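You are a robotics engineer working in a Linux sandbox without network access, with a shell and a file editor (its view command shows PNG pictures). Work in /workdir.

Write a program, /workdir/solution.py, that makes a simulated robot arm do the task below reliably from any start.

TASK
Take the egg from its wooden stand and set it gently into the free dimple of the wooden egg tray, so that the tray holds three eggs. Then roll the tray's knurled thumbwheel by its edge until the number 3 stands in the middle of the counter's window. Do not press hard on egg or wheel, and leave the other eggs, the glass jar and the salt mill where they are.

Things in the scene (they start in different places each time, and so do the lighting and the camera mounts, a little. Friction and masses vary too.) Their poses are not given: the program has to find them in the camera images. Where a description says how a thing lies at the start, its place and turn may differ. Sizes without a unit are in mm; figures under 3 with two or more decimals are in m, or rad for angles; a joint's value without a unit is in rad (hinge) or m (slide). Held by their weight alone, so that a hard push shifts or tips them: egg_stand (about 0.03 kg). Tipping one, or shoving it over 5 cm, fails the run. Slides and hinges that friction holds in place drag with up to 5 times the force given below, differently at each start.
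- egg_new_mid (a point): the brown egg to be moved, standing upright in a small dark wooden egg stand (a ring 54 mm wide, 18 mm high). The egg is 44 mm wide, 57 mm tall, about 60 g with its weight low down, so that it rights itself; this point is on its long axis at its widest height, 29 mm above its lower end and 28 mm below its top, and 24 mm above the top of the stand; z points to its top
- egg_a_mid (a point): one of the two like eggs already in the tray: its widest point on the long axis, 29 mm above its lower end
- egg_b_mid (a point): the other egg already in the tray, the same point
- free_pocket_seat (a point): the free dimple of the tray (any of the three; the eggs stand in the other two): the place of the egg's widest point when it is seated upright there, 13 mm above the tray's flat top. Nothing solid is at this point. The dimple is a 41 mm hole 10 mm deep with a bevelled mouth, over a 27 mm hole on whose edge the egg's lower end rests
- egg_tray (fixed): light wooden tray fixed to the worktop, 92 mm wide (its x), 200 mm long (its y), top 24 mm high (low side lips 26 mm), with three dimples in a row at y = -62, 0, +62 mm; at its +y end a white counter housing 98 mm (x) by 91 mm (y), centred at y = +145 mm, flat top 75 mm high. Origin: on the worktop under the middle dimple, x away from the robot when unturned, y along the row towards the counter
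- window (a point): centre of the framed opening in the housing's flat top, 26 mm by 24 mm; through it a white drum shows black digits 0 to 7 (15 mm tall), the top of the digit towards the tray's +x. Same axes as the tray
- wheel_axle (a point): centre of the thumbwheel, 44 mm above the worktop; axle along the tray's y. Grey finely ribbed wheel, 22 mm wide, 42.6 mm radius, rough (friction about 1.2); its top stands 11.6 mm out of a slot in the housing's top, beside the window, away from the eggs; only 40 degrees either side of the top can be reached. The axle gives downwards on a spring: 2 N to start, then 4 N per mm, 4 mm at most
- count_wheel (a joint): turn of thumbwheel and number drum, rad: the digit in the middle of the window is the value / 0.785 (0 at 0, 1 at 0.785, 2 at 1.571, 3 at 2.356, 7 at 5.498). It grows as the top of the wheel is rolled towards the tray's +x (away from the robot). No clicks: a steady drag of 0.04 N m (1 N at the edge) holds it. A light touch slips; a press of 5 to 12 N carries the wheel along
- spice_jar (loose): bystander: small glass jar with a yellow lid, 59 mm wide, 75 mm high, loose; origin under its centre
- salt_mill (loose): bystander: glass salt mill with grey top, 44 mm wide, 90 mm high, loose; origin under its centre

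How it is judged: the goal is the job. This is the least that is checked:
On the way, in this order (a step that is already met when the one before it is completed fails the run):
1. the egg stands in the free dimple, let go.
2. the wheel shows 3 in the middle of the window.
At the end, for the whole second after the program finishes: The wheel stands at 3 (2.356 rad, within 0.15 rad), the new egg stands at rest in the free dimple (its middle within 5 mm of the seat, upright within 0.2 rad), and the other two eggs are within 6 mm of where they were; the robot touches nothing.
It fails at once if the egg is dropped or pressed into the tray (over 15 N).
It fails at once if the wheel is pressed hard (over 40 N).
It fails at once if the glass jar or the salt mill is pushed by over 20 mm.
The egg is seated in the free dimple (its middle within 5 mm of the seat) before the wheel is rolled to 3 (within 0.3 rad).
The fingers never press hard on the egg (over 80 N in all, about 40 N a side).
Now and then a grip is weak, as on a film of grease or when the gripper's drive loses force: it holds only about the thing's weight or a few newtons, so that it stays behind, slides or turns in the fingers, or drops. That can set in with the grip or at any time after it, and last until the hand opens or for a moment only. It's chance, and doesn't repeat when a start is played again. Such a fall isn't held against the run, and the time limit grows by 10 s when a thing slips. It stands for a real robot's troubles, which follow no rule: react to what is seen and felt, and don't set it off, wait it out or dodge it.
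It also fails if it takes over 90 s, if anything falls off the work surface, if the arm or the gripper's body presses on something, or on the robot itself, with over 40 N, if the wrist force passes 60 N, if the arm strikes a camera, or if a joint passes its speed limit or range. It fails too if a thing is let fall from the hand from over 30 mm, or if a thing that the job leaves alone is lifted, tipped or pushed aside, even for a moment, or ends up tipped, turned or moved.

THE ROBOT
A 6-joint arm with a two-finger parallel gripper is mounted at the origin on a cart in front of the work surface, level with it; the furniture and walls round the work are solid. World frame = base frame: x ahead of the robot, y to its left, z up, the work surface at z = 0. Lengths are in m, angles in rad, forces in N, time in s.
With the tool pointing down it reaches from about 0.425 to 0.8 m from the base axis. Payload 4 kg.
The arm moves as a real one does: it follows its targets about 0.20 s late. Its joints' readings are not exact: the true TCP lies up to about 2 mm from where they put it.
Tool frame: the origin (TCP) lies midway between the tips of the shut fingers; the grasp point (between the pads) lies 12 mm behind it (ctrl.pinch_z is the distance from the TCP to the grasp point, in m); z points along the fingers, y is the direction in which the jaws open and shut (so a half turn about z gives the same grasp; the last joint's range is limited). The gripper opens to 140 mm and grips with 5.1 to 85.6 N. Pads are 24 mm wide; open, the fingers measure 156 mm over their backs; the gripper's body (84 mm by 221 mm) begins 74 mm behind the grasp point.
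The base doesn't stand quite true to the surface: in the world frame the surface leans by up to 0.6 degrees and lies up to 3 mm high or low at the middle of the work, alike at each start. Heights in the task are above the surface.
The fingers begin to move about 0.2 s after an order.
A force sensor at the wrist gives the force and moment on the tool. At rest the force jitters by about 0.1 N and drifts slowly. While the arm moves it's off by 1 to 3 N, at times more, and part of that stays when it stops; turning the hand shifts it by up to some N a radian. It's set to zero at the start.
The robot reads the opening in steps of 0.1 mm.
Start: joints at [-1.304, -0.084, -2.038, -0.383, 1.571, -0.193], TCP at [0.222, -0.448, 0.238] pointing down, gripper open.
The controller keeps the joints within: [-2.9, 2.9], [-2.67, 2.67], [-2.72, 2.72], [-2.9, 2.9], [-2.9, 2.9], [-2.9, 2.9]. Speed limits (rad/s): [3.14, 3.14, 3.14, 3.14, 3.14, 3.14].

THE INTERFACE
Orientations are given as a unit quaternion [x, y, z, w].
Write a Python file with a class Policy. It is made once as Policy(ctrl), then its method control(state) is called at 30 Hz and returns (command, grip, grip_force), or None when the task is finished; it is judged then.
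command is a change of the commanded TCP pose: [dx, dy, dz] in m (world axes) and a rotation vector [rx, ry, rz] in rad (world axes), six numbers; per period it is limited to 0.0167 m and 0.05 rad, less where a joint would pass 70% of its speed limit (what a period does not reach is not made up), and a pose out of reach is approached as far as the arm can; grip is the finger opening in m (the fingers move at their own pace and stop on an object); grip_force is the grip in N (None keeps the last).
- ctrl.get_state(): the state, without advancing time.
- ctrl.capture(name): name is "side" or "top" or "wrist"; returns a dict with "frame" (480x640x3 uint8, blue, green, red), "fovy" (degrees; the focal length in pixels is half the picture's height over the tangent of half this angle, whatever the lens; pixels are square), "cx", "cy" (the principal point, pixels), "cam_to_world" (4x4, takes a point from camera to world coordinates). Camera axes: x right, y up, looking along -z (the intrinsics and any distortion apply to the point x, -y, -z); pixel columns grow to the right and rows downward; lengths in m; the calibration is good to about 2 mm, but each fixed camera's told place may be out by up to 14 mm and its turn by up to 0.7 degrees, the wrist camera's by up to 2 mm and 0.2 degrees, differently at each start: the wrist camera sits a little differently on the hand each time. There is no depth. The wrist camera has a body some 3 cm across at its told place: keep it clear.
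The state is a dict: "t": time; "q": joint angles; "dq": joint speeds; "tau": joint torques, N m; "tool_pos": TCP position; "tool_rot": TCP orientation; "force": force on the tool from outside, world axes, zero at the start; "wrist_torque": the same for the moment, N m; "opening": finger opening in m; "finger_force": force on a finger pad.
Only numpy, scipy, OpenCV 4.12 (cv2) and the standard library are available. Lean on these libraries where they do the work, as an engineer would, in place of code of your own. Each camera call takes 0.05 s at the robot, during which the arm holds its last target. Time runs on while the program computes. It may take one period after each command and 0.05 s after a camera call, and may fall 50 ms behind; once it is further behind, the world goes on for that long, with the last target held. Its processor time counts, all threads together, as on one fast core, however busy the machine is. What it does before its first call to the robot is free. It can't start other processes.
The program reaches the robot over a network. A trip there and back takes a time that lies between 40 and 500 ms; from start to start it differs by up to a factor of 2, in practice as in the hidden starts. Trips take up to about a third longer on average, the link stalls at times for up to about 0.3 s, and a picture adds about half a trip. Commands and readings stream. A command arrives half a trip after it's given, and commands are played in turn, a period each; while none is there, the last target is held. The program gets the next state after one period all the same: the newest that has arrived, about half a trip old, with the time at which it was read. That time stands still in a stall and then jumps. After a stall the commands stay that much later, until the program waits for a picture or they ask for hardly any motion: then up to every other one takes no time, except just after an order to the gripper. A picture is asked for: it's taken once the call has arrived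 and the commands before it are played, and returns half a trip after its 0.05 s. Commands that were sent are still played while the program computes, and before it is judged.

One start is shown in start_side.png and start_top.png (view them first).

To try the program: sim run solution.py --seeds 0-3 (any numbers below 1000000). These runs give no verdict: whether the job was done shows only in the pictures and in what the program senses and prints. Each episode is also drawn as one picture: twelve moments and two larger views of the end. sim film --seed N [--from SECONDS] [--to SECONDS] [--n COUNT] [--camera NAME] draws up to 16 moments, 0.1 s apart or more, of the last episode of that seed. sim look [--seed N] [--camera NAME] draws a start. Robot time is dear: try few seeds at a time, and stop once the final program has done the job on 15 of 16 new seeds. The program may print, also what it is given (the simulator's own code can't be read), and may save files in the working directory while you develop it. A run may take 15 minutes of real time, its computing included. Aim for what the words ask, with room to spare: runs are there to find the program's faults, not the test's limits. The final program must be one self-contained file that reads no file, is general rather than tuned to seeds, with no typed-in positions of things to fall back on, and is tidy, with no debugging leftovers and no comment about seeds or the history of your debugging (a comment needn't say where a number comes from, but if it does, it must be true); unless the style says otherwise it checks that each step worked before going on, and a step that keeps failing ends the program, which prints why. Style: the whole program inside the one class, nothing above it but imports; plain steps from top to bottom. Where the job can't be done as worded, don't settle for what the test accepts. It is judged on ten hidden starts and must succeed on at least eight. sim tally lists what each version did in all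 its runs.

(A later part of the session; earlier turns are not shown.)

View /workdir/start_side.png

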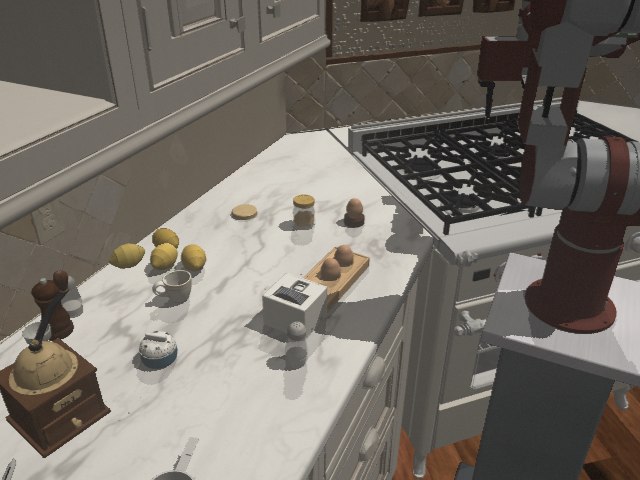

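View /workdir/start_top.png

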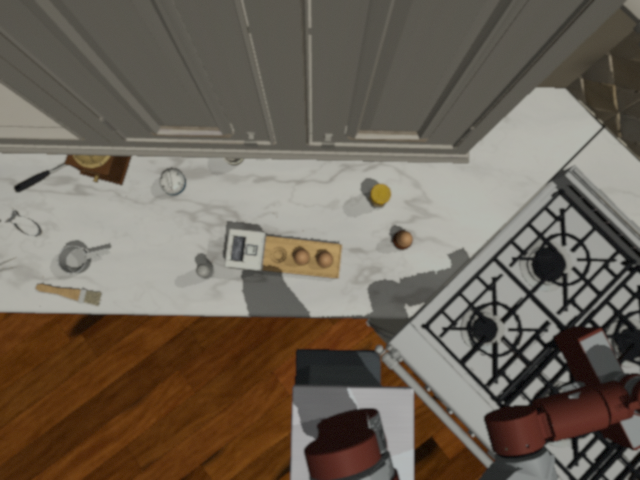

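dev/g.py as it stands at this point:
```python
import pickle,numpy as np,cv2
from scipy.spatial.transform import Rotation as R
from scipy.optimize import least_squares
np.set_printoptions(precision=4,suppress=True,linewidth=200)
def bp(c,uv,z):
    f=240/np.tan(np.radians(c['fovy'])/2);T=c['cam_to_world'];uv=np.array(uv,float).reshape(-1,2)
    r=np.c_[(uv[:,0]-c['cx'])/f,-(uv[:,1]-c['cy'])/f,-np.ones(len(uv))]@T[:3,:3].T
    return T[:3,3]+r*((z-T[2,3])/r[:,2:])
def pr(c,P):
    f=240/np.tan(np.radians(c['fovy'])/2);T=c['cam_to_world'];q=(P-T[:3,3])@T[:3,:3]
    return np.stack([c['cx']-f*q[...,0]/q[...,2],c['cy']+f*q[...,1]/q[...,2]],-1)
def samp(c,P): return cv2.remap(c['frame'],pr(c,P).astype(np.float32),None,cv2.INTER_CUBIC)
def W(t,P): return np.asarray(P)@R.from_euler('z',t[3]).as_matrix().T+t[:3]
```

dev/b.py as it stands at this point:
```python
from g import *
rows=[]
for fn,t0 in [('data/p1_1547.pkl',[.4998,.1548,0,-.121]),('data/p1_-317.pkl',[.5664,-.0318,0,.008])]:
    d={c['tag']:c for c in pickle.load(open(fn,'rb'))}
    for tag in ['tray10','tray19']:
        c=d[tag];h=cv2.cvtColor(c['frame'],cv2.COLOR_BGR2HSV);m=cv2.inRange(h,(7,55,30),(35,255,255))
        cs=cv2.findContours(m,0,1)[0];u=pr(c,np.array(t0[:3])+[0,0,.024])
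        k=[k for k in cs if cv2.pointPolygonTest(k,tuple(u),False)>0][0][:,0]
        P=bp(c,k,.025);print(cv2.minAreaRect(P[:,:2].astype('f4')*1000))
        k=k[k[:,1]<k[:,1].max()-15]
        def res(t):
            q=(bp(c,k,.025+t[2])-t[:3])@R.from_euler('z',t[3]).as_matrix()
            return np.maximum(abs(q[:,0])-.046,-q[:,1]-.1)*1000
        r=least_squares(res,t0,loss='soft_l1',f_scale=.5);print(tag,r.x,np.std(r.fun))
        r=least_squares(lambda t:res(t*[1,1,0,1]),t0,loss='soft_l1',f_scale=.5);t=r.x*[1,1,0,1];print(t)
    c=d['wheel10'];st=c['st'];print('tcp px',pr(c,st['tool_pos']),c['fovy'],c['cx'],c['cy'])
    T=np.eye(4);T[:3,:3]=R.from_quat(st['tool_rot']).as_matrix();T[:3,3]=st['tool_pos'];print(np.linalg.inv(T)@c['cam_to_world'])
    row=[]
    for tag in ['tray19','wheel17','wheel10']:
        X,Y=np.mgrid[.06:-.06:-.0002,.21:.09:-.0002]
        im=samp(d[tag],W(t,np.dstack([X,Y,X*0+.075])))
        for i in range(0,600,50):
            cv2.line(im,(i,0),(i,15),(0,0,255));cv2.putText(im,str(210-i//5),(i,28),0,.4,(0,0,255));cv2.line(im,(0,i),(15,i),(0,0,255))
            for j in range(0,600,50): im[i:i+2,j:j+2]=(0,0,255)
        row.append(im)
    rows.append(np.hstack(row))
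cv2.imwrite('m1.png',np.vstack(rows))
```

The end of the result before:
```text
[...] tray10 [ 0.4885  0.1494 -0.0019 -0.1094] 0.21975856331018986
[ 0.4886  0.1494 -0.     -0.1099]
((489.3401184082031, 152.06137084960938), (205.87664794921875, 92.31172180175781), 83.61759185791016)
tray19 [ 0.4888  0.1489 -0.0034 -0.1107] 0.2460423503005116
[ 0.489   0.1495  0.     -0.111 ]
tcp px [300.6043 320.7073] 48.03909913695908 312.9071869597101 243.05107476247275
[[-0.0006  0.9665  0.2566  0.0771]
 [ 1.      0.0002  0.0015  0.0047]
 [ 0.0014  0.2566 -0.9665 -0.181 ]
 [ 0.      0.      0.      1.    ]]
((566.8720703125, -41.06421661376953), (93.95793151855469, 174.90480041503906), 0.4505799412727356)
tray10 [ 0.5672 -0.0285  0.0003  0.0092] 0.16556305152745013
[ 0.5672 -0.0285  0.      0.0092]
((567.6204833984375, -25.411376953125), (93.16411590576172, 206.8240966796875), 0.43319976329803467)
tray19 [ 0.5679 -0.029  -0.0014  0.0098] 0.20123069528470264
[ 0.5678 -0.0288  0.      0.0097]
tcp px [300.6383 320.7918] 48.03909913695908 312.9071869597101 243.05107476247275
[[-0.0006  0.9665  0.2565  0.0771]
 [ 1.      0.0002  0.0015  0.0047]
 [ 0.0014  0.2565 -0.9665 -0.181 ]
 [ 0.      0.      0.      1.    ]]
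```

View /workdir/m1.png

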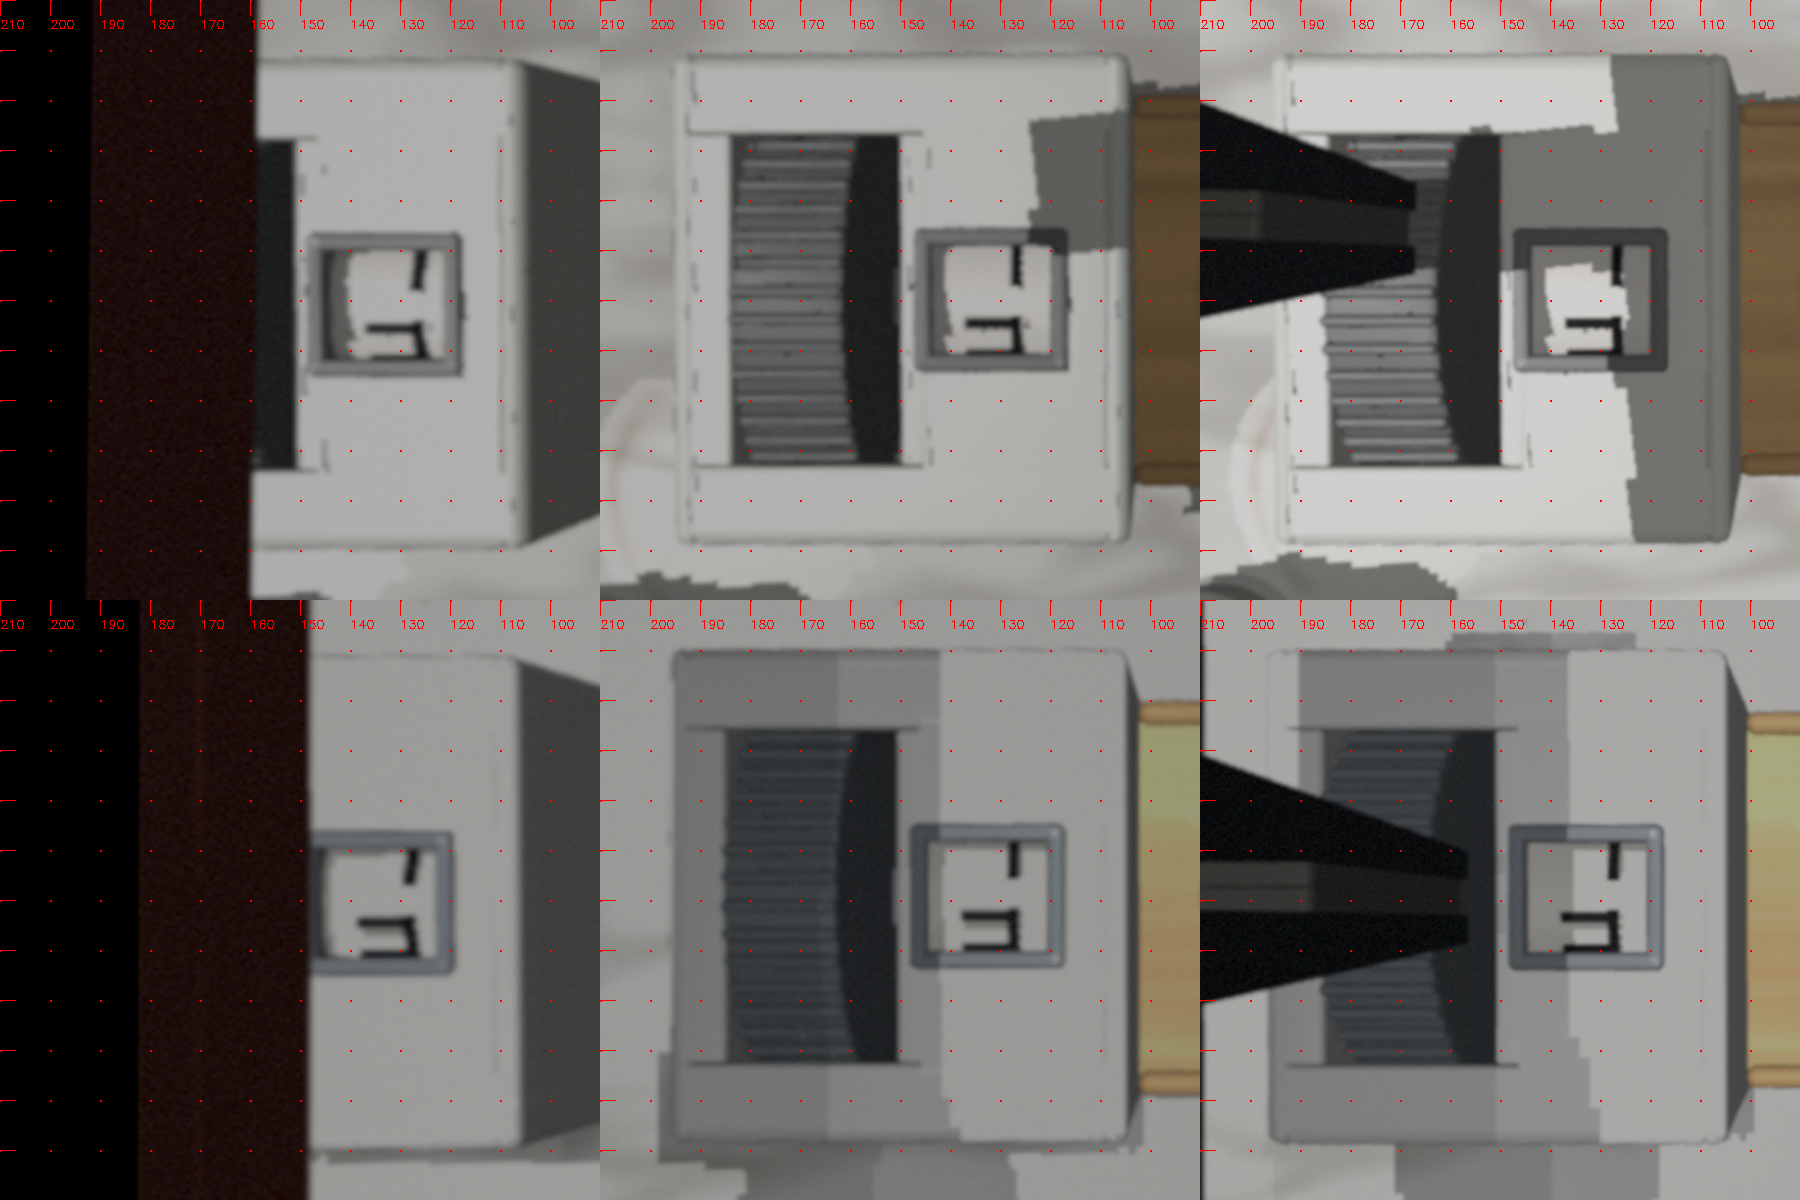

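```bash
cd /workdir; cat > dev/c.py <<'E'
from g import *
rows=[]
for fn,t in [('data/p1_1547.pkl',[.4885,.1494,-.0005,-.1094]),('data/p1_-317.pkl',[.5672,-.0285,0.0003,.0092])]:
    t=np.array(t);t[:3]=W(t,[0,.0035,0])
    d={c['tag']:c for c in pickle.load(open(fn,'rb'))}
    row=[]
    for tag in ['tray19','tray10']:
        X,Y=np.mgrid[.06:-.06:-.0002,.01:-.11:-.0002]
        im=samp(d[tag],W(t,np.dstack([X,Y,X*0+.024])))[:600,:600].copy()
        for i in range(0,600,50):
            cv2.putText(im,str(10-i//5),(i,28),0,.4,(0,0,255))
            for j in range(0,600,50): im[i:i+2,j:j+2]=(0,0,255)
        cv2.circle(im,(360,300),125,(255,0,0))
        row.append(im)
    A,Y=np.meshgrid(np.linspace(.6,-.6,600),np.linspace(.129+.018,.129-.018,600),indexing='ij')
    im=samp(d['wheel10'],W(t,np.dstack([.029*np.sin(A),Y,.044+.029*np.cos(A)])))
    im[::50,::5]=(0,0,255);im[::5,::50]=(0,0,255);row.append(im)
    rows.append(np.hstack(row))
cv2.imwrite('m1.png',np.vstack(rows))
rows=[]
for fn in ['data/p1_1547.pkl','data/p1_-317.pkl']:
    d={c['tag']:c for c in pickle.load(open(fn,'rb'))}
    row=[]
    for tag in ['egg9','tray19']:
        im=d[tag]['frame'][:,210:410];h=cv2.cvtColor(cv2.GaussianBlur(im,(0,0),1),cv2.COLOR_BGR2HSV)
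        row+=[im,cv2.applyColorMap(cv2.convertScaleAbs(h[...,0],alpha=8),2),cv2.applyColorMap(h[...,1],2)]
        print(tag,h[20:340:15,100].T)
    rows.append(np.hstack(row))
cv2.imwrite('m2.png',np.vstack(rows))
E
python3 dev/c.py
```

View /workdir/m1.png

View /workdir/m2.png

```text
egg9 [[ 30  30  20  23  30  30  23  30  30  23  23  23  20  11  11  14  15  14  15  15  15  20]
 [  8   5   8  10   8   8   7   7   9   7  10  10   8 160 164 119 118 113 110 108 109   9]
 [101 101 102 103 102 102 144 151 111 152 104 103 102  35  42  75  80 124 149 161 152 164]]
tray19 [[ 16  18  18  17  18  18  17  18  18  14  14  14  14  16  18  17  15  14  14  15  17  20]
 [122 112 114 115 113 115 121 110 122 123 118 114 111 115 112 121 126 117 113 115 122  13]
 [ 65 157 145 144 156 142 103 164  86  62  82 130 140 129 157  74  67  98 133 122  90  60]]
egg9 [[ 20  20  30  30  30  20  20  30  30  30  30  20  20  30  12  13  14  14  15  15  15  14]
 [  4   4   4   3   4   4   4   4   3   3   3   4   4   4 164 159 117 115 114 104 107 114]
 [171 172 172 172 173 174 174 174 174 174 174 175 175 145  56  53  94  95 110 123 122 107]]
tray19 [[ 30  19  21  18  18  24  24  23  21  22  15  15  16  14  14  17  17  14  15  16  15  17]
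 [  3 105  95 112 107  82  83  88  93  93 117 112  98 111 117 114 115 116 111  93 110 105]
 [154 146 155 121 126 156 157 154 156 157  89 130 156 115  83 105 104  75 136 157 142 155]]
```

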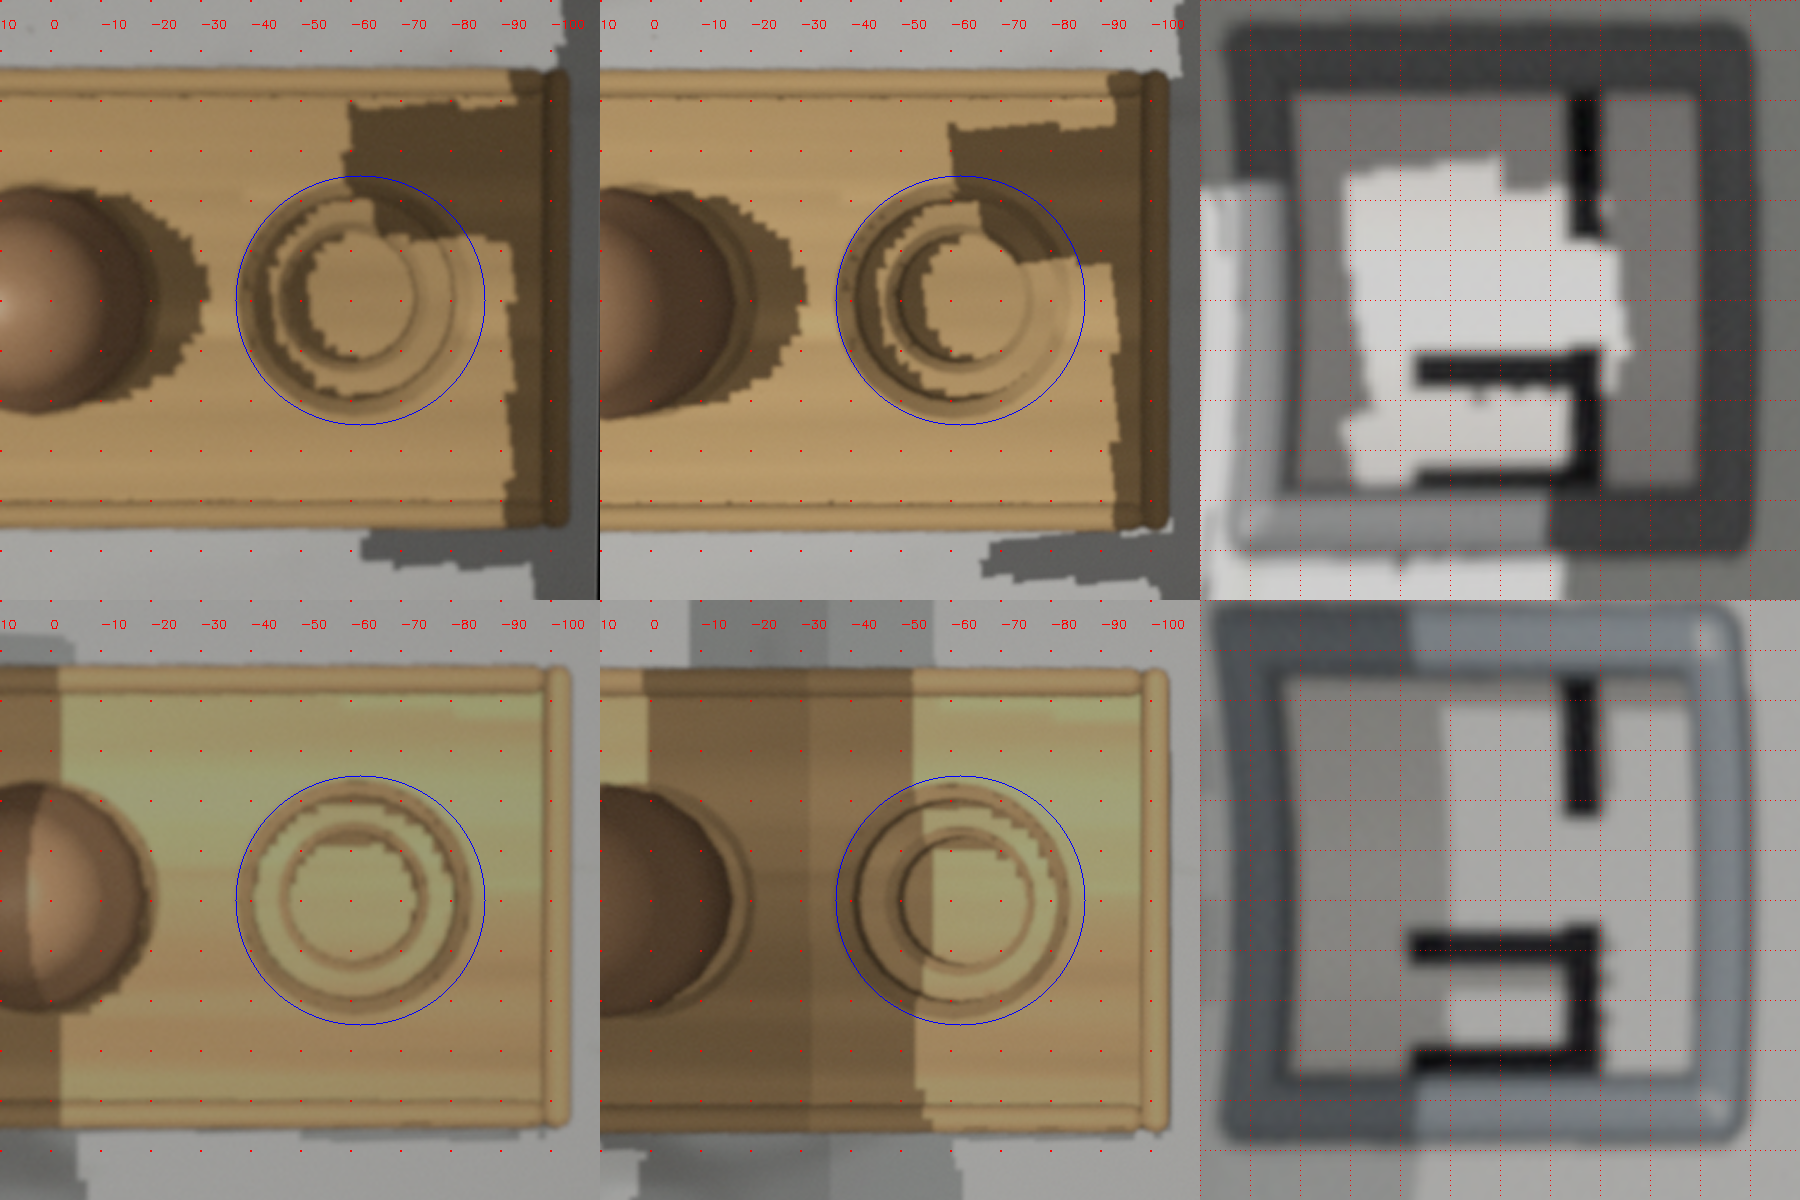

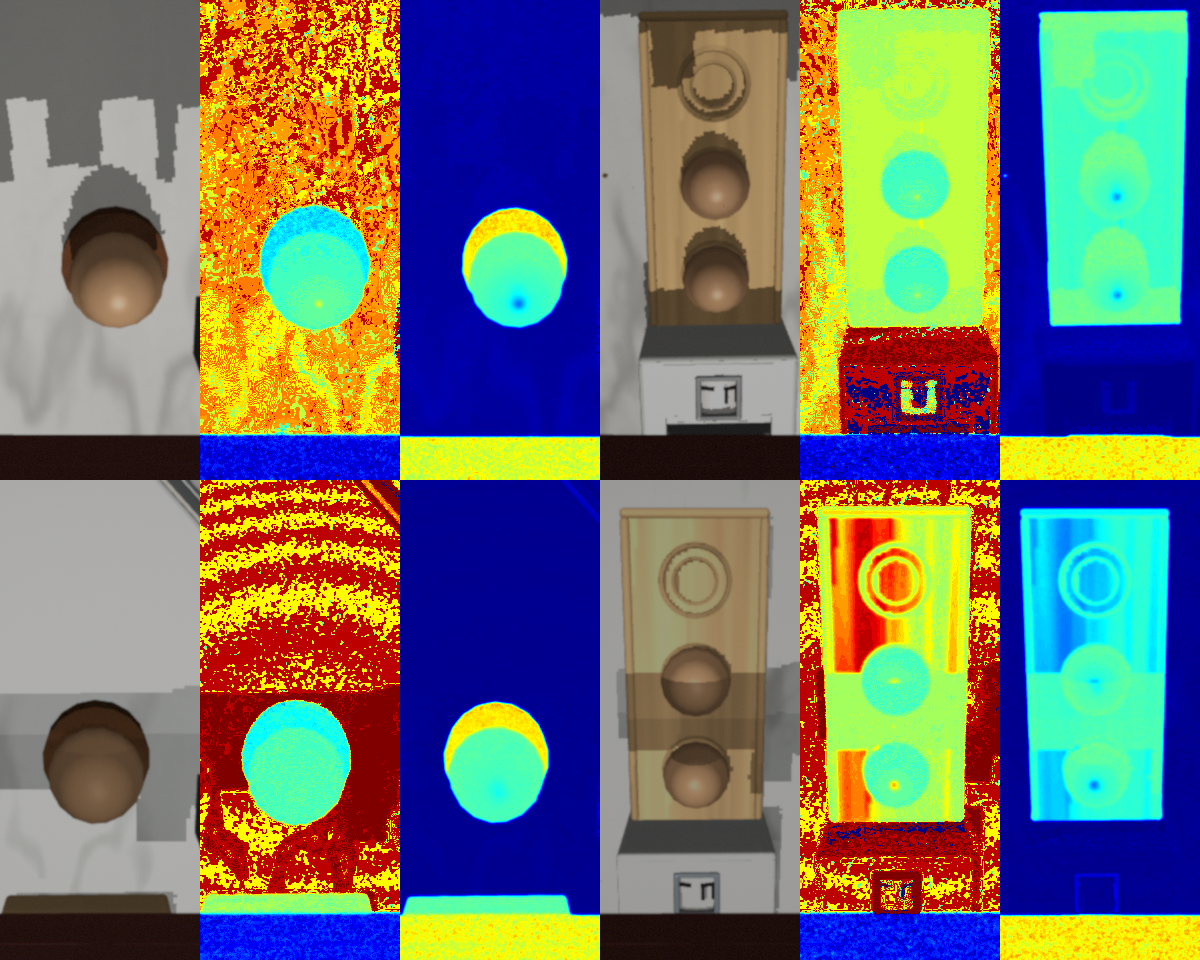

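```bash
cd /workdir; cat > solution.py <<'E'
import cv2
import numpy as np
from scipy import ndimage
from scipy.optimize import least_squares
from scipy.spatial.transform import Rotation


class Policy:
    """Sets the egg into the tray's free dimple, then rolls the counter to 3.

    Each step is a generator that yields one arm command per control period.
    Positions are in the tray's frame (m), and the hand always points down. At
    hand turn 0 the jaws open across the tray and the camera is on the -y side.
    """

    PERIOD = 1 / 30

    EGG_RADII = np.array([0.022, 0.022, 0.0285])
    EGG_ON_WORKTOP = 0.029              # heights of the egg's middle
    EGG_ON_STAND = 0.042
    SEATS = np.array([[0, -0.062, 0.037], [0, 0, 0.037], [0, 0.062, 0.037]])
    TRAY_HALF_WIDTH = 0.046
    TRAY_END = -0.1045                  # outer edge of the end lip
    TRAY_RIM = 0.025
    WINDOW = np.array([0, 0.128, 0.075])
    AXLE = np.array([0, 0.164, 0.044])
    WHEEL_RADIUS = 0.0426
    DRUM_RADIUS = 0.0283
    DIGIT_PITCH = np.pi / 4
    WHEEL_GOAL = 3 * DIGIT_PITCH

    VIEW_HEIGHT = 0.14                  # keeps the wrist below the wall cabinets
    CLEAR_HEIGHT = 0.115                # a held egg passes over the jar
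    CARRY_HEIGHT = 0.068                # a held egg passes over the tray's lips
    GRIP_DEPTH = 0.007                  # fingertips below the egg's middle
    EGG_OPENING = 0.066
    EGG_GRIP = 8.0
    WHEEL_PRESS = 8.5
    AXLE_STIFFNESS = 4000.0
    TIP_HALF_WIDTH = 0.005              # flat end of the shut fingers
    HALF_STROKE = 0.018

    def __init__(self, ctrl):
        cv2.setNumThreads(1)
        self.ctrl = ctrl
        self.state = None
        self.target_pos = self.target_rot = None    # commanded pose, world frame
        self.turn = 0.0
        self.opening, self.grip_force = 0.14, self.EGG_GRIP
        self.tray_pos, self.tray_rot = np.zeros(3), Rotation.identity()
        self.stand = self.jars = self.seat = self.taken_seats = None
        self.egg_colours = None
        self.steps = self.run()

    def control(self, state):
        self.state = state
        try:
            return next(self.steps), self.opening, self.grip_force
        except StopIteration:
            self.report("Done.")
        except RuntimeError as reason:
            self.report(f"Stopped: {reason}.")
        return None

    def report(self, text):
        print(f"{self.state['t']:5.1f} s  {text}")

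    # ------------------------------------------------------------------ the job

    def run(self):
        yield from self.survey()
        yield from self.measure_tray()
        yield from self.transfer_egg()
        yield from self.set_counter()

    # Step 1: rough places of tray, egg and jar from the top camera.

    def survey(self):
        yield from self.wait(0.7)
        for _ in range(3):
            trays, round_things = self.find_coloured_things(self.picture("top"))
            yield from self.wait(0.1)
            if trays and round_things:
                break
        else:
            raise RuntimeError("the top camera does not show the tray and the egg")
        self.adopt_measured_pose()
        self.stand, *self.jars = round_things
        self.shift_tray_frame(*trays[0])

    # Step 2: exact tray pose and the free dimple from the wrist camera.

    def measure_tray(self):
        yield from self.glide([*self.stand[:2], self.VIEW_HEIGHT], speed=0.35)
        for _ in range(4):
            yield from self.move([0, -0.015, self.VIEW_HEIGHT])
            fit = self.fit_tray_outline(self.picture("wrist"))
            if fit is not None:
                self.shift_tray_frame(*fit)
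                if np.linalg.norm(fit[0]) < 0.012 and self.choose_dimple(self.picture("wrist")):
                    self.report(f"The free dimple is at y = {self.seat[1] * 1000:.0f} mm.")
                    return
        raise RuntimeError("the wrist camera does not show a tray with one free dimple")

    # Step 3: move the egg, and take it up again from wherever a slip leaves it.

    def transfer_egg(self):
        egg = yield from self.locate_egg(self.stand)
        self.stand = egg
        for _ in range(5):
            held = (yield from self.pick_up(egg)) and (yield from self.carry())
            if held:
                yield from self.set_down()
            else:
                self.report("The egg slipped from the fingers.")
            yield from self.let_go()
            egg = yield from self.locate_egg(self.hand())
            miss = np.linalg.norm((egg - self.seat)[:2])
            self.report(f"The egg stands {miss * 1000:.1f} mm from its seat.")
            if miss < 0.0025:
                return
        raise RuntimeError("the egg could not be seated in the dimple")

    def locate_egg(self, guess):
        """Returns the middle of the loose egg, seen at rest from close by."""
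        for _ in range(5):
            yield from self.move([*guess[:2], self.CLEAR_HEIGHT], turn=0.0)
            egg = yield from self.watch_egg()
            if egg is None:
                guess = yield from self.search_from_above()
            elif np.linalg.norm((egg - guess)[:2]) > 0.035:
                guess = egg
            else:
                return egg
        raise RuntimeError("the egg cannot be found")

    def watch_egg(self):
        """Watches until the loose egg stops rocking; None if it is not in view."""
        track = []
        for _ in range(16):
            eggs = [egg for egg in self.find_eggs(self.picture("wrist"), resting=True)
                    if np.linalg.norm((self.taken_seats - egg)[:, :2], axis=1).min() > 0.015]
            if not eggs:
                return None
            track.append(eggs[0])
            if len(track) >= 3 and np.ptp(track[-3:], axis=0)[:2].max() < 0.001:
                return np.mean(track[-3:], axis=0)
            yield from self.wait(self.PERIOD)
        return np.mean(track[-6:], axis=0)

    def search_from_above(self):
        """Swings the arm aside and looks for the egg with the top camera."""
        for aside in (self.AXLE, self.stand):
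            yield from self.move([*aside[:2], self.VIEW_HEIGHT])
            for thing in self.find_coloured_things(self.picture("top"))[1]:
                if all(np.linalg.norm((thing - jar)[:2]) > 0.04 for jar in self.jars):
                    return thing
        raise RuntimeError("the egg is out of sight or out of reach")

    def pick_up(self, egg):
        turns = np.radians([0, 30, -30, 60, -60, 90])
        room = [self.finger_room(egg, turn) for turn in turns]
        if max(room) < 0.002:
            raise RuntimeError("there is no room for the fingers beside the egg")
        turn = turns[np.argmax(np.minimum(room, 0.012))]
        self.opening, self.grip_force = self.EGG_OPENING, self.EGG_GRIP
        yield from self.move([*egg[:2], 0.1], turn=turn)
        yield from self.wait(2.0, until=self.jaws_arrived)
        yield from self.move(egg - [0, 0, self.GRIP_DEPTH], speed=0.1)
        self.opening = 0.0
        yield from self.wait(2.5, until=lambda: self.egg_lost() or (
            self.state["finger_force"] > 2.0 and self.state["opening"] < 0.058))
        yield from self.wait(0.3)
        yield from self.move([*egg[:2], self.CARRY_HEIGHT], speed=0.07)
        return not self.egg_lost()

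    def carry(self):
        for waypoint in self.plan_route():
            yield from self.glide(waypoint, turn=0.0, speed=0.18, until=self.egg_lost)
        yield from self.settle()
        return not self.egg_lost()

    def plan_route(self):
        """Carries low and round the other eggs if there is room, else over everything."""
        start, end = self.hand(), np.array([*self.seat[:2], self.CARRY_HEIGHT])
        beside = end + [0.075, 0, 0]
        corner = [beside[0], np.clip(start[1], self.TRAY_END, -self.TRAY_END), end[2]]
        for route in ([end], [beside, end], [corner, beside, end]):
            path = np.linspace([start, *route[:-1]], route, 40).reshape(-1, 3)
            if self.jars and self.clearance(path, 0.04) > self.EGG_RADII[0] + 0.012:
                return route
        return [[*start[:2], self.CLEAR_HEIGHT], [*end[:2], self.CLEAR_HEIGHT], end]

    def set_down(self):
        """Centres the egg as it sits in the hand, then lowers it until it is felt to rest."""
        offsets = [egg - self.hand() for egg in self.find_eggs(self.picture("wrist"))]
        in_hand = next((offset for offset in offsets if np.linalg.norm(offset) < 0.025),
                       np.array([0, 0, self.GRIP_DEPTH]))
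        seated = self.seat - in_hand
        yield from self.move([*seated[:2], seated[2] + 0.024], speed=0.06)
        yield from self.move(seated + [0, 0, 0.006], speed=0.04)
        unloaded = yield from self.mean_lift()
        lowest = max(seated[2] - 0.005, self.TRAY_RIM)
        while (self.hand()[2] > lowest and self.lift() - unloaded < 1.5
               and not self.egg_lost()):
            yield self.step([0, 0, -0.003 * self.PERIOD])
        yield self.step([0, 0, self.state["tool_pos"][2] - self.target_pos[2]])
        yield from self.wait(0.2)

    def let_go(self):
        self.opening = self.EGG_OPENING
        if not (yield from self.wait(3.0, until=self.jaws_arrived)):
            raise RuntimeError("the fingers do not open")
        yield from self.glide([*self.hand()[:2], self.CLEAR_HEIGHT], speed=0.15)
        self.opening = 0.14

    # Step 4: roll the wheel in strokes of the shut fingertips, reading the drum.

    def set_counter(self):
        self.opening, self.grip_force = 0.0, 30.0
        yield from self.move([0, self.AXLE[1], self.CLEAR_HEIGHT], turn=0.0)
        yield from self.wait(3.0, until=self.jaws_arrived)
        for _ in range(8):
            travel = yield from self.rim_travel_left()
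            value = self.WHEEL_GOAL - travel / self.WHEEL_RADIUS
            self.report(f"The counter reads {value / self.DIGIT_PITCH:.2f}.")
            if abs(value - self.WHEEL_GOAL) < 0.04:
                yield from self.move([*self.hand()[:2], self.CLEAR_HEIGHT])
                return
            start = np.clip(-travel / 2, -self.HALF_STROKE, self.HALF_STROKE)
            unloaded = yield from self.press_wheel(start)
            for _ in range(3):
                end = np.clip(self.hand()[0] + 0.95 * travel, -self.HALF_STROKE, self.HALF_STROKE)
                if abs(end - self.hand()[0]) < 0.0006:
                    break
                yield from self.roll_wheel(end, unloaded)
                travel = yield from self.rim_travel_left()
            yield from self.move([*self.hand()[:2], self.rim_height(0) + 0.008], speed=0.04)
        raise RuntimeError("the wheel does not come to 3")

    def rim_travel_left(self):
        """How far the wheel's top has yet to go along x for the 3 to be centred."""
        for _ in range(3):
            value = self.read_drum(self.picture("wrist"))
            yield from self.wait(self.PERIOD)
            if value is not None:
                return (self.WHEEL_GOAL - value) * self.WHEEL_RADIUS
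        raise RuntimeError("the counter cannot be read")

    def press_wheel(self, x):
        """Presses on the rim at x; returns the force reading from before the touch."""
        yield from self.glide([x, self.AXLE[1], self.rim_height(0) + 0.008], speed=0.1)
        yield from self.move([x, self.AXLE[1], self.rim_height(x) + 0.005], speed=0.05)
        unloaded = yield from self.mean_lift()
        while self.lift() - unloaded < 3.0:
            if self.hand()[2] < self.rim_height(x) - 0.008:
                raise RuntimeError("the fingers do not feel the wheel")
            yield self.step([0, 0, -0.004 * self.PERIOD])
        yield from self.wait(0.3)
        for _ in range(12):
            yield self.step([0, 0, self.press_correction(unloaded)])
        return unloaded

    def roll_wheel(self, end, unloaded):
        start = self.hand()[0]
        xs = start + (end - start) * self.ease(abs(end - start) / 0.025)
        for dx, dz in zip(np.diff(xs), np.diff(self.rim_height(xs))):
            yield self.step([dx, 0, dz + self.press_correction(unloaded)])
        yield from self.wait(0.3)

    def press_correction(self, unloaded):
        excess = self.lift() - unloaded - self.WHEEL_PRESS
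        return 1.2 * self.PERIOD * excess / self.AXLE_STIFFNESS

    def rim_height(self, x):
        """Height of the fingertips when they just touch the wheel at x."""
        off_top = np.maximum(np.abs(x) - self.TIP_HALF_WIDTH, 0)
        return self.AXLE[2] + np.sqrt(self.WHEEL_RADIUS ** 2 - off_top ** 2)

    # ---------------------------------------------------------------- the scene

    def shift_tray_frame(self, offset, yaw):
        """Moves the working frame onto a better estimate of the tray's pose."""
        spin = Rotation.from_euler("z", yaw)
        self.tray_pos = self.tray_pos + self.tray_rot.apply(offset)
        self.tray_rot = self.tray_rot * spin
        self.stand, *self.jars = spin.inv().apply(np.array([self.stand, *self.jars]) - offset)

    def clearance(self, points, height):
        """Least level distance from the points to the things that reach the height."""
        boxes = [(seat[:2], (0, 0), self.EGG_RADII[0]) for seat in self.taken_seats]
        boxes += [(jar[:2], (0, 0), 0.042) for jar in self.jars]
        boxes.append(((0, 0.145), (0.049, 0.0455), 0))
        if height < self.TRAY_RIM + 0.003:
            boxes.append(((0, 0), (self.TRAY_HALF_WIDTH, -self.TRAY_END), 0))
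        return min(np.linalg.norm(np.maximum(np.abs(points[:, :2] - centre) - half, 0), axis=1).min()
                   - rounding for centre, half, rounding in boxes)

    def finger_room(self, egg, turn):
        back = self.EGG_OPENING / 2 + 0.01
        corners = [[x, y, 0] for x in (-back, back) for y in (-0.012, 0, 0.012)]
        return self.clearance(egg + Rotation.from_euler("z", turn).apply(corners),
                              egg[2] - self.GRIP_DEPTH)

    def resting_height(self, egg):
        """Height of an egg's middle, from what it stands on."""
        if np.linalg.norm((self.SEATS - egg)[:, :2], axis=1).min() < 0.008:
            return self.SEATS[0, 2]
        if abs(egg[0]) < self.TRAY_HALF_WIDTH and abs(egg[1]) < -self.TRAY_END:
            return max(egg[2], self.SEATS[0, 2])
        return min(self.EGG_ON_WORKTOP, self.EGG_ON_STAND, key=lambda z: abs(z - egg[2]))

    # ------------------------------------------------------------------- vision

    def picture(self, name):
        """A picture with its camera's pose in the tray's frame, in OpenCV's axes."""
        shot = self.ctrl.capture(name)
        pose, frame = np.array(shot["cam_to_world"]), shot["frame"]
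        focal = len(frame) / 2 / np.tan(np.radians(shot["fovy"]) / 2)
        lens = np.array([[focal, 0, shot["cx"]], [0, focal, shot["cy"]], [0, 0, 1]])
        axes = self.tray_rot.inv().as_matrix() @ pose[:3, :3] * [1, -1, -1]
        smooth = cv2.GaussianBlur(frame.astype(np.float32), (0, 0), 1.0)
        return {"bgr": frame, "hsv": cv2.cvtColor(smooth, cv2.COLOR_BGR2HSV),
                "eye": self.tray_rot.inv().apply(pose[:3, 3] - self.tray_pos),
                "projection": lens @ axes.T}

    @staticmethod
    def rays(view, pixels):
        return np.c_[pixels, np.ones(len(pixels))] @ np.linalg.inv(view["projection"]).T

    def on_level(self, view, pixels, height):
        rays = self.rays(view, pixels)
        return view["eye"] + rays * (height - view["eye"][2]) / rays[:, 2:]

    @staticmethod
    def project(view, points):
        scaled = (points - view["eye"]) @ view["projection"].T
        return (scaled[..., :2] / scaled[..., 2:]).astype(np.float32)

    @staticmethod
    def warm_outlines(view):
        """Outlines of wood, eggs and the yellow lid against the white worktop."""
        mask = cv2.inRange(view["hsv"], (16, 0.2, 20), (80, 1, 255))
        mask = cv2.morphologyEx(mask, cv2.MORPH_OPEN, np.ones((5, 5), np.uint8))
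        return [c[:, 0] for c in cv2.findContours(mask, cv2.RETR_EXTERNAL, cv2.CHAIN_APPROX_NONE)[0]]

    def find_coloured_things(self, view):
        """Tray-sized things (place, yaw) and egg-sized things, brownest first, within reach."""
        trays, round_things = [], []
        for outline in self.warm_outlines(view):
            points = self.on_level(view, outline, self.EGG_ON_WORKTOP)
            centre, sides, angle = cv2.minAreaRect(points[:, :2].astype(np.float32))
            place = np.array([*centre, 0])
            world = self.tray_pos + self.tray_rot.apply(place)
            if not 0.38 < np.linalg.norm(world) < 0.8:
                continue
            if 0.08 < min(sides) < 0.12 and 0.17 < max(sides) < 0.24:
                yaw = angle if sides[0] < sides[1] else angle + 90
                trays.append((place, np.radians((yaw + 90) % 180 - 90)))
            elif 0.036 < min(sides) and max(sides) < 0.08:
                inside = cv2.fillPoly(np.zeros(view["hsv"].shape[:2], np.uint8), [outline], 1)
                round_things.append((np.median(view["hsv"][inside > 0, 0]), place))
        return trays, [place for _, place in sorted(round_things, key=lambda thing: thing[0])]

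    def fit_tray_outline(self, view):
        """Offset and yaw of the tray from its two sides and its free end, or None."""
        middle = self.project(view, np.array([0, 0, self.TRAY_RIM])).tolist()
        outline = next((o for o in self.warm_outlines(view)
                        if cv2.pointPolygonTest(o, middle, False) > 0), None)
        if outline is None:
            return None
        along = self.on_level(view, outline, self.TRAY_RIM)[:, 1]
        outline = outline[along < along.min() + 0.16]

        def misses(pose):
            points = self.on_level(view, outline, self.TRAY_RIM + pose[2]) - pose[:3]
            x, y, _ = Rotation.from_euler("z", -pose[3]).apply(points).T
            return np.maximum(np.abs(x) - self.TRAY_HALF_WIDTH, self.TRAY_END - y) * 1000

        fit = least_squares(misses, np.zeros(4), loss="soft_l1", f_scale=0.5)
        if np.median(np.abs(fit.fun)) > 1.0 or abs(fit.x[2]) > 0.012:
            return None
        return fit.x[:3] * [1, 1, 0], fit.x[3]

    def choose_dimple(self, view):
        """Picks the dimple that is yellower than the two eggs, and learns the eggs' colour."""
        x, y = np.mgrid[-0.014:0.014:20j, -0.014:0.014:20j]
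        patch = np.dstack([x, y, np.zeros_like(x)])
        colours = np.array([np.median(cv2.remap(view["hsv"], self.project(view, seat + patch), None,
                                                cv2.INTER_NEAREST), axis=(0, 1)) for seat in self.SEATS])
        *taken, free = np.argsort(colours[:, 0])
        hue, saturation, _ = colours[taken].mean(axis=0).tolist()
        self.seat, self.taken_seats = self.SEATS[free], self.SEATS[taken]
        self.egg_colours = (hue - 6, saturation - 0.2, 25), (hue + 3, saturation + 0.11, 255)
        return colours[free, 0] - colours[taken, 0].max() > 3

    def find_eggs(self, view, resting=False):
        """Middles of the eggs in a wrist picture, the largest in the picture first."""
        mask = cv2.inRange(view["hsv"], *self.egg_colours)
        mask = cv2.morphologyEx(mask, cv2.MORPH_OPEN, np.ones((5, 5), np.uint8))
        mask = ndimage.binary_fill_holes(mask).astype(np.uint8)
        depth = cv2.distanceTransform(np.pad(mask, 1), cv2.DIST_L2, 5)[1:-1, 1:-1].copy()
        eggs = []
        for _ in range(5):
            _, radius, _, centre = cv2.minMaxLoc(depth)
            if radius < 22:
                break
            cv2.circle(depth, centre, int(1.2 * radius), 0, -1)
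            egg = self.fit_egg(view, mask, centre, radius)
            if egg is not None and resting:
                egg = self.on_level(view, [self.project(view, egg)], self.resting_height(egg))[0]
            if egg is not None:
                eggs.append(egg)
        return eggs

    def fit_egg(self, view, mask, centre, radius):
        """Fits an upright egg to the edge of a round patch of the mask; None if it is no egg."""
        angles = np.linspace(0, 2 * np.pi, 90, endpoint=False)
        spokes = np.c_[np.cos(angles), np.sin(angles)]
        radii = np.arange(0.7 * radius, 1.6 * radius, 0.25)
        grid = (centre + spokes[:, None] * radii[:, None]).astype(np.float32)
        rough = radii[np.argmin(cv2.remap(mask, grid, None, cv2.INTER_NEAREST), axis=1)]
        colours = cv2.remap(view["bgr"].astype(np.float32), grid, None, cv2.INTER_LINEAR)
        contrast = np.linalg.norm(ndimage.gaussian_filter1d(colours, 3, axis=1, order=1), axis=2)
        edge = radii[np.argmax(contrast * (np.abs(radii - rough[:, None]) < 3), axis=1)]

        # Measured in egg radii, the egg is a unit sphere which the edge's rays graze.
        rays = self.rays(view, centre + spokes * edge[:, None]) / self.EGG_RADII
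        rays /= np.linalg.norm(rays, axis=1, keepdims=True)
        axis = rays.mean(axis=0)
        guess = axis / np.median(np.linalg.norm(np.cross(rays, axis), axis=1))
        fit = least_squares(lambda middle: np.linalg.norm(np.cross(rays, middle), axis=1) - 1,
                            guess, loss="cauchy", f_scale=0.015)
        egg = view["eye"] + fit.x * self.EGG_RADII
        return egg if np.median(np.abs(fit.fun)) < 0.06 and 0 < egg[2] < 0.1 else None

    def dark_strokes(self, view, points):
        """Thin dark lines on a grid of points 0.25 mm apart, whatever the light on them."""
        grey = cv2.cvtColor(view["bgr"], cv2.COLOR_BGR2GRAY).astype(np.float32)
        patch = np.log(cv2.remap(grey, self.project(view, points), None, cv2.INTER_LINEAR) + 2)
        return cv2.morphologyEx(patch, cv2.MORPH_BLACKHAT, np.ones((21, 21), np.uint8))

    def read_drum(self, view):
        """The wheel's turn, from matching the window against the row of digits, or None."""
        cell = 0.00025
        rows, cols = np.mgrid[-80:81, -84:85] * -cell
        strokes = self.dark_strokes(view, self.WINDOW + np.dstack([rows, cols, np.zeros_like(rows)]))
        frame = np.pad(np.pad(np.zeros((91, 99), np.float32), 12, constant_values=1), 4)
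        match = cv2.matchTemplate(np.minimum(strokes, 0.3), frame, cv2.TM_CCOEFF_NORMED)
        col, row = np.add(cv2.minMaxLoc(match)[3], np.array(frame.shape[::-1]) // 2)
        drum = np.array([rows[row, col], self.WINDOW[1] + cols[row, col], self.AXLE[2]])

        arcs, cols = np.mgrid[-42:43, -34:35] * -cell
        angles = arcs / self.DRUM_RADIUS
        strokes = self.dark_strokes(view, drum + np.dstack(
            [self.DRUM_RADIUS * np.sin(angles), cols, self.DRUM_RADIUS * np.cos(angles)]))
        pitch = self.DIGIT_PITCH * self.DRUM_RADIUS / cell
        match = cv2.matchTemplate(self.digit_strip(pitch), strokes, cv2.TM_CCOEFF_NORMED)
        _, score, _, (_, row) = cv2.minMaxLoc(match)
        return ((row + len(strokes) // 2) / pitch - 1) * self.DIGIT_PITCH if score > 0.55 else None

    @staticmethod
    def digit_strip(pitch):
        """The drum's seven-segment digits unrolled, with 0 one pitch from the top."""
        x, y = 20, 27
        segments = {"a": [(-x, -y), (x, -y)], "b": [(x, -y), (x, 0)], "c": [(x, 0), (x, y)],
                    "d": [(-x, y), (x, y)], "e": [(-x, 0), (-x, y)], "f": [(-x, -y), (-x, 0)],
                    "g": [(-x, 0), (x, 0)]}
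        digits = ["abcdef", "bc", "abdeg", "abcdg", "bcfg", "acdfg", "acdefg", "abc"]
        strip = np.zeros((round(9 * pitch), 85), np.float32)
        for place in range(10):
            lines = np.array([segments[name] for name in digits[(place - 1) % 8]])
            cv2.polylines(strip, (lines + [42, round(place * pitch)]).astype(np.int32), False, 1, 6)
        return cv2.GaussianBlur(strip, (0, 0), 1.5)

    # --------------------------------------------------------- motion and touch

    def hand(self):
        """The commanded place of the fingertips."""
        return self.tray_rot.inv().apply(self.target_pos - self.tray_pos)

    def adopt_measured_pose(self):
        self.target_pos = np.array(self.state["tool_pos"])
        self.target_rot = Rotation.from_quat(self.state["tool_rot"])

    def step(self, shift, spin=(0, 0, 0)):
        """The command for one period's shift (tray axes) and spin (world axes)."""
        shift = self.tray_rot.apply(shift)
        self.target_pos = self.target_pos + shift
        self.target_rot = Rotation.from_rotvec(spin) * self.target_rot
        return np.r_[shift, spin]

    def ease(self, seconds_at_top_speed):
        """Smooth progress from 0 to 1, one value per period."""
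        periods = max(10, round(seconds_at_top_speed * np.pi / 2 / self.PERIOD))
        return (1 - np.cos(np.linspace(0, np.pi, periods + 1))) / 2

    def glide(self, place, turn=None, speed=0.25, until=lambda: False):
        """Sends the hand along a straight line."""
        self.turn = self.turn if turn is None else turn
        facing = self.tray_rot * Rotation.from_euler("xz", [np.pi, self.turn - np.pi / 2])
        shift, spin = place - self.hand(), (facing * self.target_rot.inv()).as_rotvec()
        for share in np.diff(self.ease(max(np.linalg.norm(shift) / speed, np.linalg.norm(spin) / 1.3))):
            if until():
                return
            if np.linalg.norm(self.state["force"]) > 25:
                raise RuntimeError("the hand ran into something")
            yield self.step(shift * share, spin * share)

    def settle(self):
        return (yield from self.wait(1.5, until=lambda: np.linalg.norm(
            self.state["tool_pos"] - self.target_pos) < 0.0005))

    def move(self, place, turn=None, speed=0.25):
        """Glides to the place and checks that the arm got there."""
        for _ in range(2):
            yield from self.glide(place, turn, speed)
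            if (yield from self.settle()):
                return
            self.adopt_measured_pose()
        raise RuntimeError("the arm does not reach its target")

    def wait(self, seconds, until=lambda: False):
        """Holds still; returns whether the condition came true in that time."""
        for _ in range(round(seconds / self.PERIOD)):
            if until():
                return True
            yield np.zeros(6)
        return False

    def lift(self):
        """Upward force on the hand."""
        return self.state["force"][2]

    def mean_lift(self):
        readings = []
        for _ in range(8):
            yield np.zeros(6)
            readings.append(self.lift())
        return np.mean(readings[3:])

    def jaws_arrived(self):
        return abs(self.state["opening"] - self.opening) < 0.002

    def egg_lost(self):
        return self.state["opening"] < 0.02
E
cat > dev/wrap.py <<'E'

import pickle, time
Base=Policy
class Policy(Base):
    def __init__(s,c):
        s.shots=[]; s.log=[]
        class C:
            def capture(_,n):
                d=c.capture(n); e=dict(d); e.update(tag='%.1f %s'%(s.state['t'],s.where),tray=(s.tray_pos,s.tray_rot.as_quat()),st=s.state,col=s.egg_colours); s.shots.append(e); return d
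        s.where=''; np.set_printoptions(precision=4,suppress=True,linewidth=200)
        Base.__init__(s,C())
    def find_eggs(s,v,resting=False):
        r=Base.find_eggs(s,v,resting)
        if not resting: print('   inhand',[e-s.hand() for e in r][:1])
        return r
    def control(s,st):
        try: r=Base.control(s,st)
        except Exception:
            import traceback; print(traceback.format_exc()); r=None
        g=s.steps; n=[]
        while g is not None: n.append(g.__name__); g=g.gi_yieldfrom
        s.where='/'.join(n[2:])
        if s.target_pos is not None: s.log.append((s.where,np.r_[st['t'],s.hand(),s.tray_rot.inv().apply(st['tool_pos']-s.tray_pos),s.tray_rot.inv().apply(np.array(st['force'])),st['opening'],st['finger_force']]))
        if r is None:
            fn='/workdir/data/r_%d_%d.pkl'%tuple(np.round(s.tray_pos[:2]*100)); print(fn,s.tray_pos,s.tray_rot.as_rotvec()[2],s.stand,s.jars)
            pickle.dump(s.shots,open(fn,'wb')); pickle.dump(s.log,open(fn+'.log','wb'))
        return r
E
cat > dev/off.py <<'E'
import sys,pickle,numpy as np,cv2
sys.path.insert(0,'/workdir')
from solution import Policy,Rotation
np.set_printoptions(precision=4,suppress=True,linewidth=200)
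class C:
    def capture(s,n): return n
def mk(c=None):
    p=Policy(C())
    if c is not None: p.tray_pos=c['tray'][0];p.tray_rot=Rotation.from_quat(c['tray'][1]);p.egg_colours=c['col']
    return p
E
cat > dev/t1.py <<'E'
from off import *
import time,g
for fn in ['data/p1_1547.pkl','data/p1_-317.pkl']:
    d={c['tag']:c for c in pickle.load(open(fn,'rb'))};p=mk()
    tr,ro=p.find_coloured_things(p.picture(d['top']));print(tr,ro);p.stand,*p.jars=ro;p.shift_tray_frame(*tr[0])
    f=p.fit_tray_outline(p.picture(d['tray10']));print(f);p.shift_tray_frame(*f)
    print(p.choose_dimple(p.picture(d['tray19'])),p.seat,p.egg_colours,p.stand)
    for t in ['egg15','egg9','tray19','tray12','tray10','wheel10']:
        t0=time.time();print(t,p.find_eggs(p.picture(d[t])),p.find_eggs(p.picture(d[t]),True),round(time.time()-t0,3))
    for t in ['wheel17','wheel12','wheel10']: print(p.read_drum(p.picture(d[t])))
    c=d['side2'];print([(h,g.pr(c,c['st']['tool_pos']+[0,0,h]).round()) for h in (.2,.24,.28,.32)])
E
python3 dev/t1.py
```

```text
[(array([0.4995, 0.1543, 0.    ]), np.float64(-0.12156185216942988))] [array([ 0.6   , -0.2238,  0.    ]), array([ 0.6928, -0.0456,  0.    ])]
(array([-0.0104, -0.0017, -0.    ]), np.float64(0.01208008063523448))
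True [ 0.    -0.062  0.037] ((22.382389068603516, 0.2505726099014282, 25), (31.382389068603516, 0.5605726099014282, 255)) [ 0.1517 -0.3632  0.    ]
egg15 [array([ 0.1435, -0.3646,  0.0331])] [array([ 0.1434, -0.3635,  0.029 ])] 0.031
egg9 [array([ 0.1435, -0.3644,  0.0341])] [array([ 0.1434, -0.3627,  0.029 ])] 0.033
tray19 [array([ 0.0006, -0.0016,  0.0437]), array([0.    , 0.0659, 0.0269])] [array([ 0.0004, -0.0007,  0.037 ]), array([0.0002, 0.0627, 0.037 ])] 0.04
tray12 [array([ 0.0007, -0.0005,  0.0395]), array([0.0002, 0.0644, 0.0309])] [array([ 0.0007, -0.0003,  0.037 ]), array([0.0004, 0.0626, 0.037 ])] 0.039
tray10 [array([-0.0004,  0.0035,  0.03  ]), array([-0.0004,  0.0664,  0.0318])] [array([-0.0002,  0.0007,  0.037 ]), array([-0.0002,  0.0631,  0.037 ])] 0.058
wheel10 [array([0.0011, 0.0619, 0.035 ])] [array([0.0012, 0.0621, 0.037 ])] 0.034
1.1668986563905377
1.1492308118675696
1.1668986563905377
[(0.2, array([325., 112.])), (0.24, array([325.,  91.])), (0.28, array([324.,  69.])), (0.32, array([323.,  46.]))]
[(array([ 0.5655, -0.0303,  0.    ]), np.float64(0.004577822550588942))] [array([ 0.5621, -0.2169,  0.    ]), array([ 0.6692, -0.187 ,  0.    ])]
(array([0.0016, 0.0063, 0.    ]), np.float64(0.004585297349999916))
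True [ 0.    -0.062  0.037] ((23.132553100585938, 0.23951761722564696, 25), (32.13255310058594, 0.549517617225647, 255)) [-0.0068 -0.1928  0.    ]
egg15 [array([-0.0075, -0.1868,  0.033 ])] [array([-0.0075, -0.1856,  0.029 ])] 0.035
egg9 [array([-0.0076, -0.1865,  0.0342])] [array([-0.0075, -0.1847,  0.029 ])] 0.038
tray19 [array([ 0.0003, -0.0004,  0.04  ]), array([0.0007, 0.0669, 0.0276])] [array([0.0003, 0.0001, 0.037 ]), array([0.0006, 0.0636, 0.037 ])] 0.042
tray12 [array([ 0.0003, -0.0006,  0.0414]), array([0.0008, 0.0652, 0.031 ])] [array([ 0.0003, -0.0002,  0.037 ]), array([0.0007, 0.0632, 0.037 ])] 0.042
tray10 [array([-0.0001,  0.0041,  0.0314])] [array([-0.0002,  0.0017,  0.037 ])] 0.036
wheel10 [array([0.0013, 0.0624, 0.0402])] [array([0.0013, 0.0622, 0.037 ])] 0.035
1.19340042317499
1.19340042317499
1.19340042317499
[(0.2, array([326.,  77.])), (0.24, array([326.,  58.])), (0.28, array([326.,  39.])), (0.32, array([326.,  19.]))]
```

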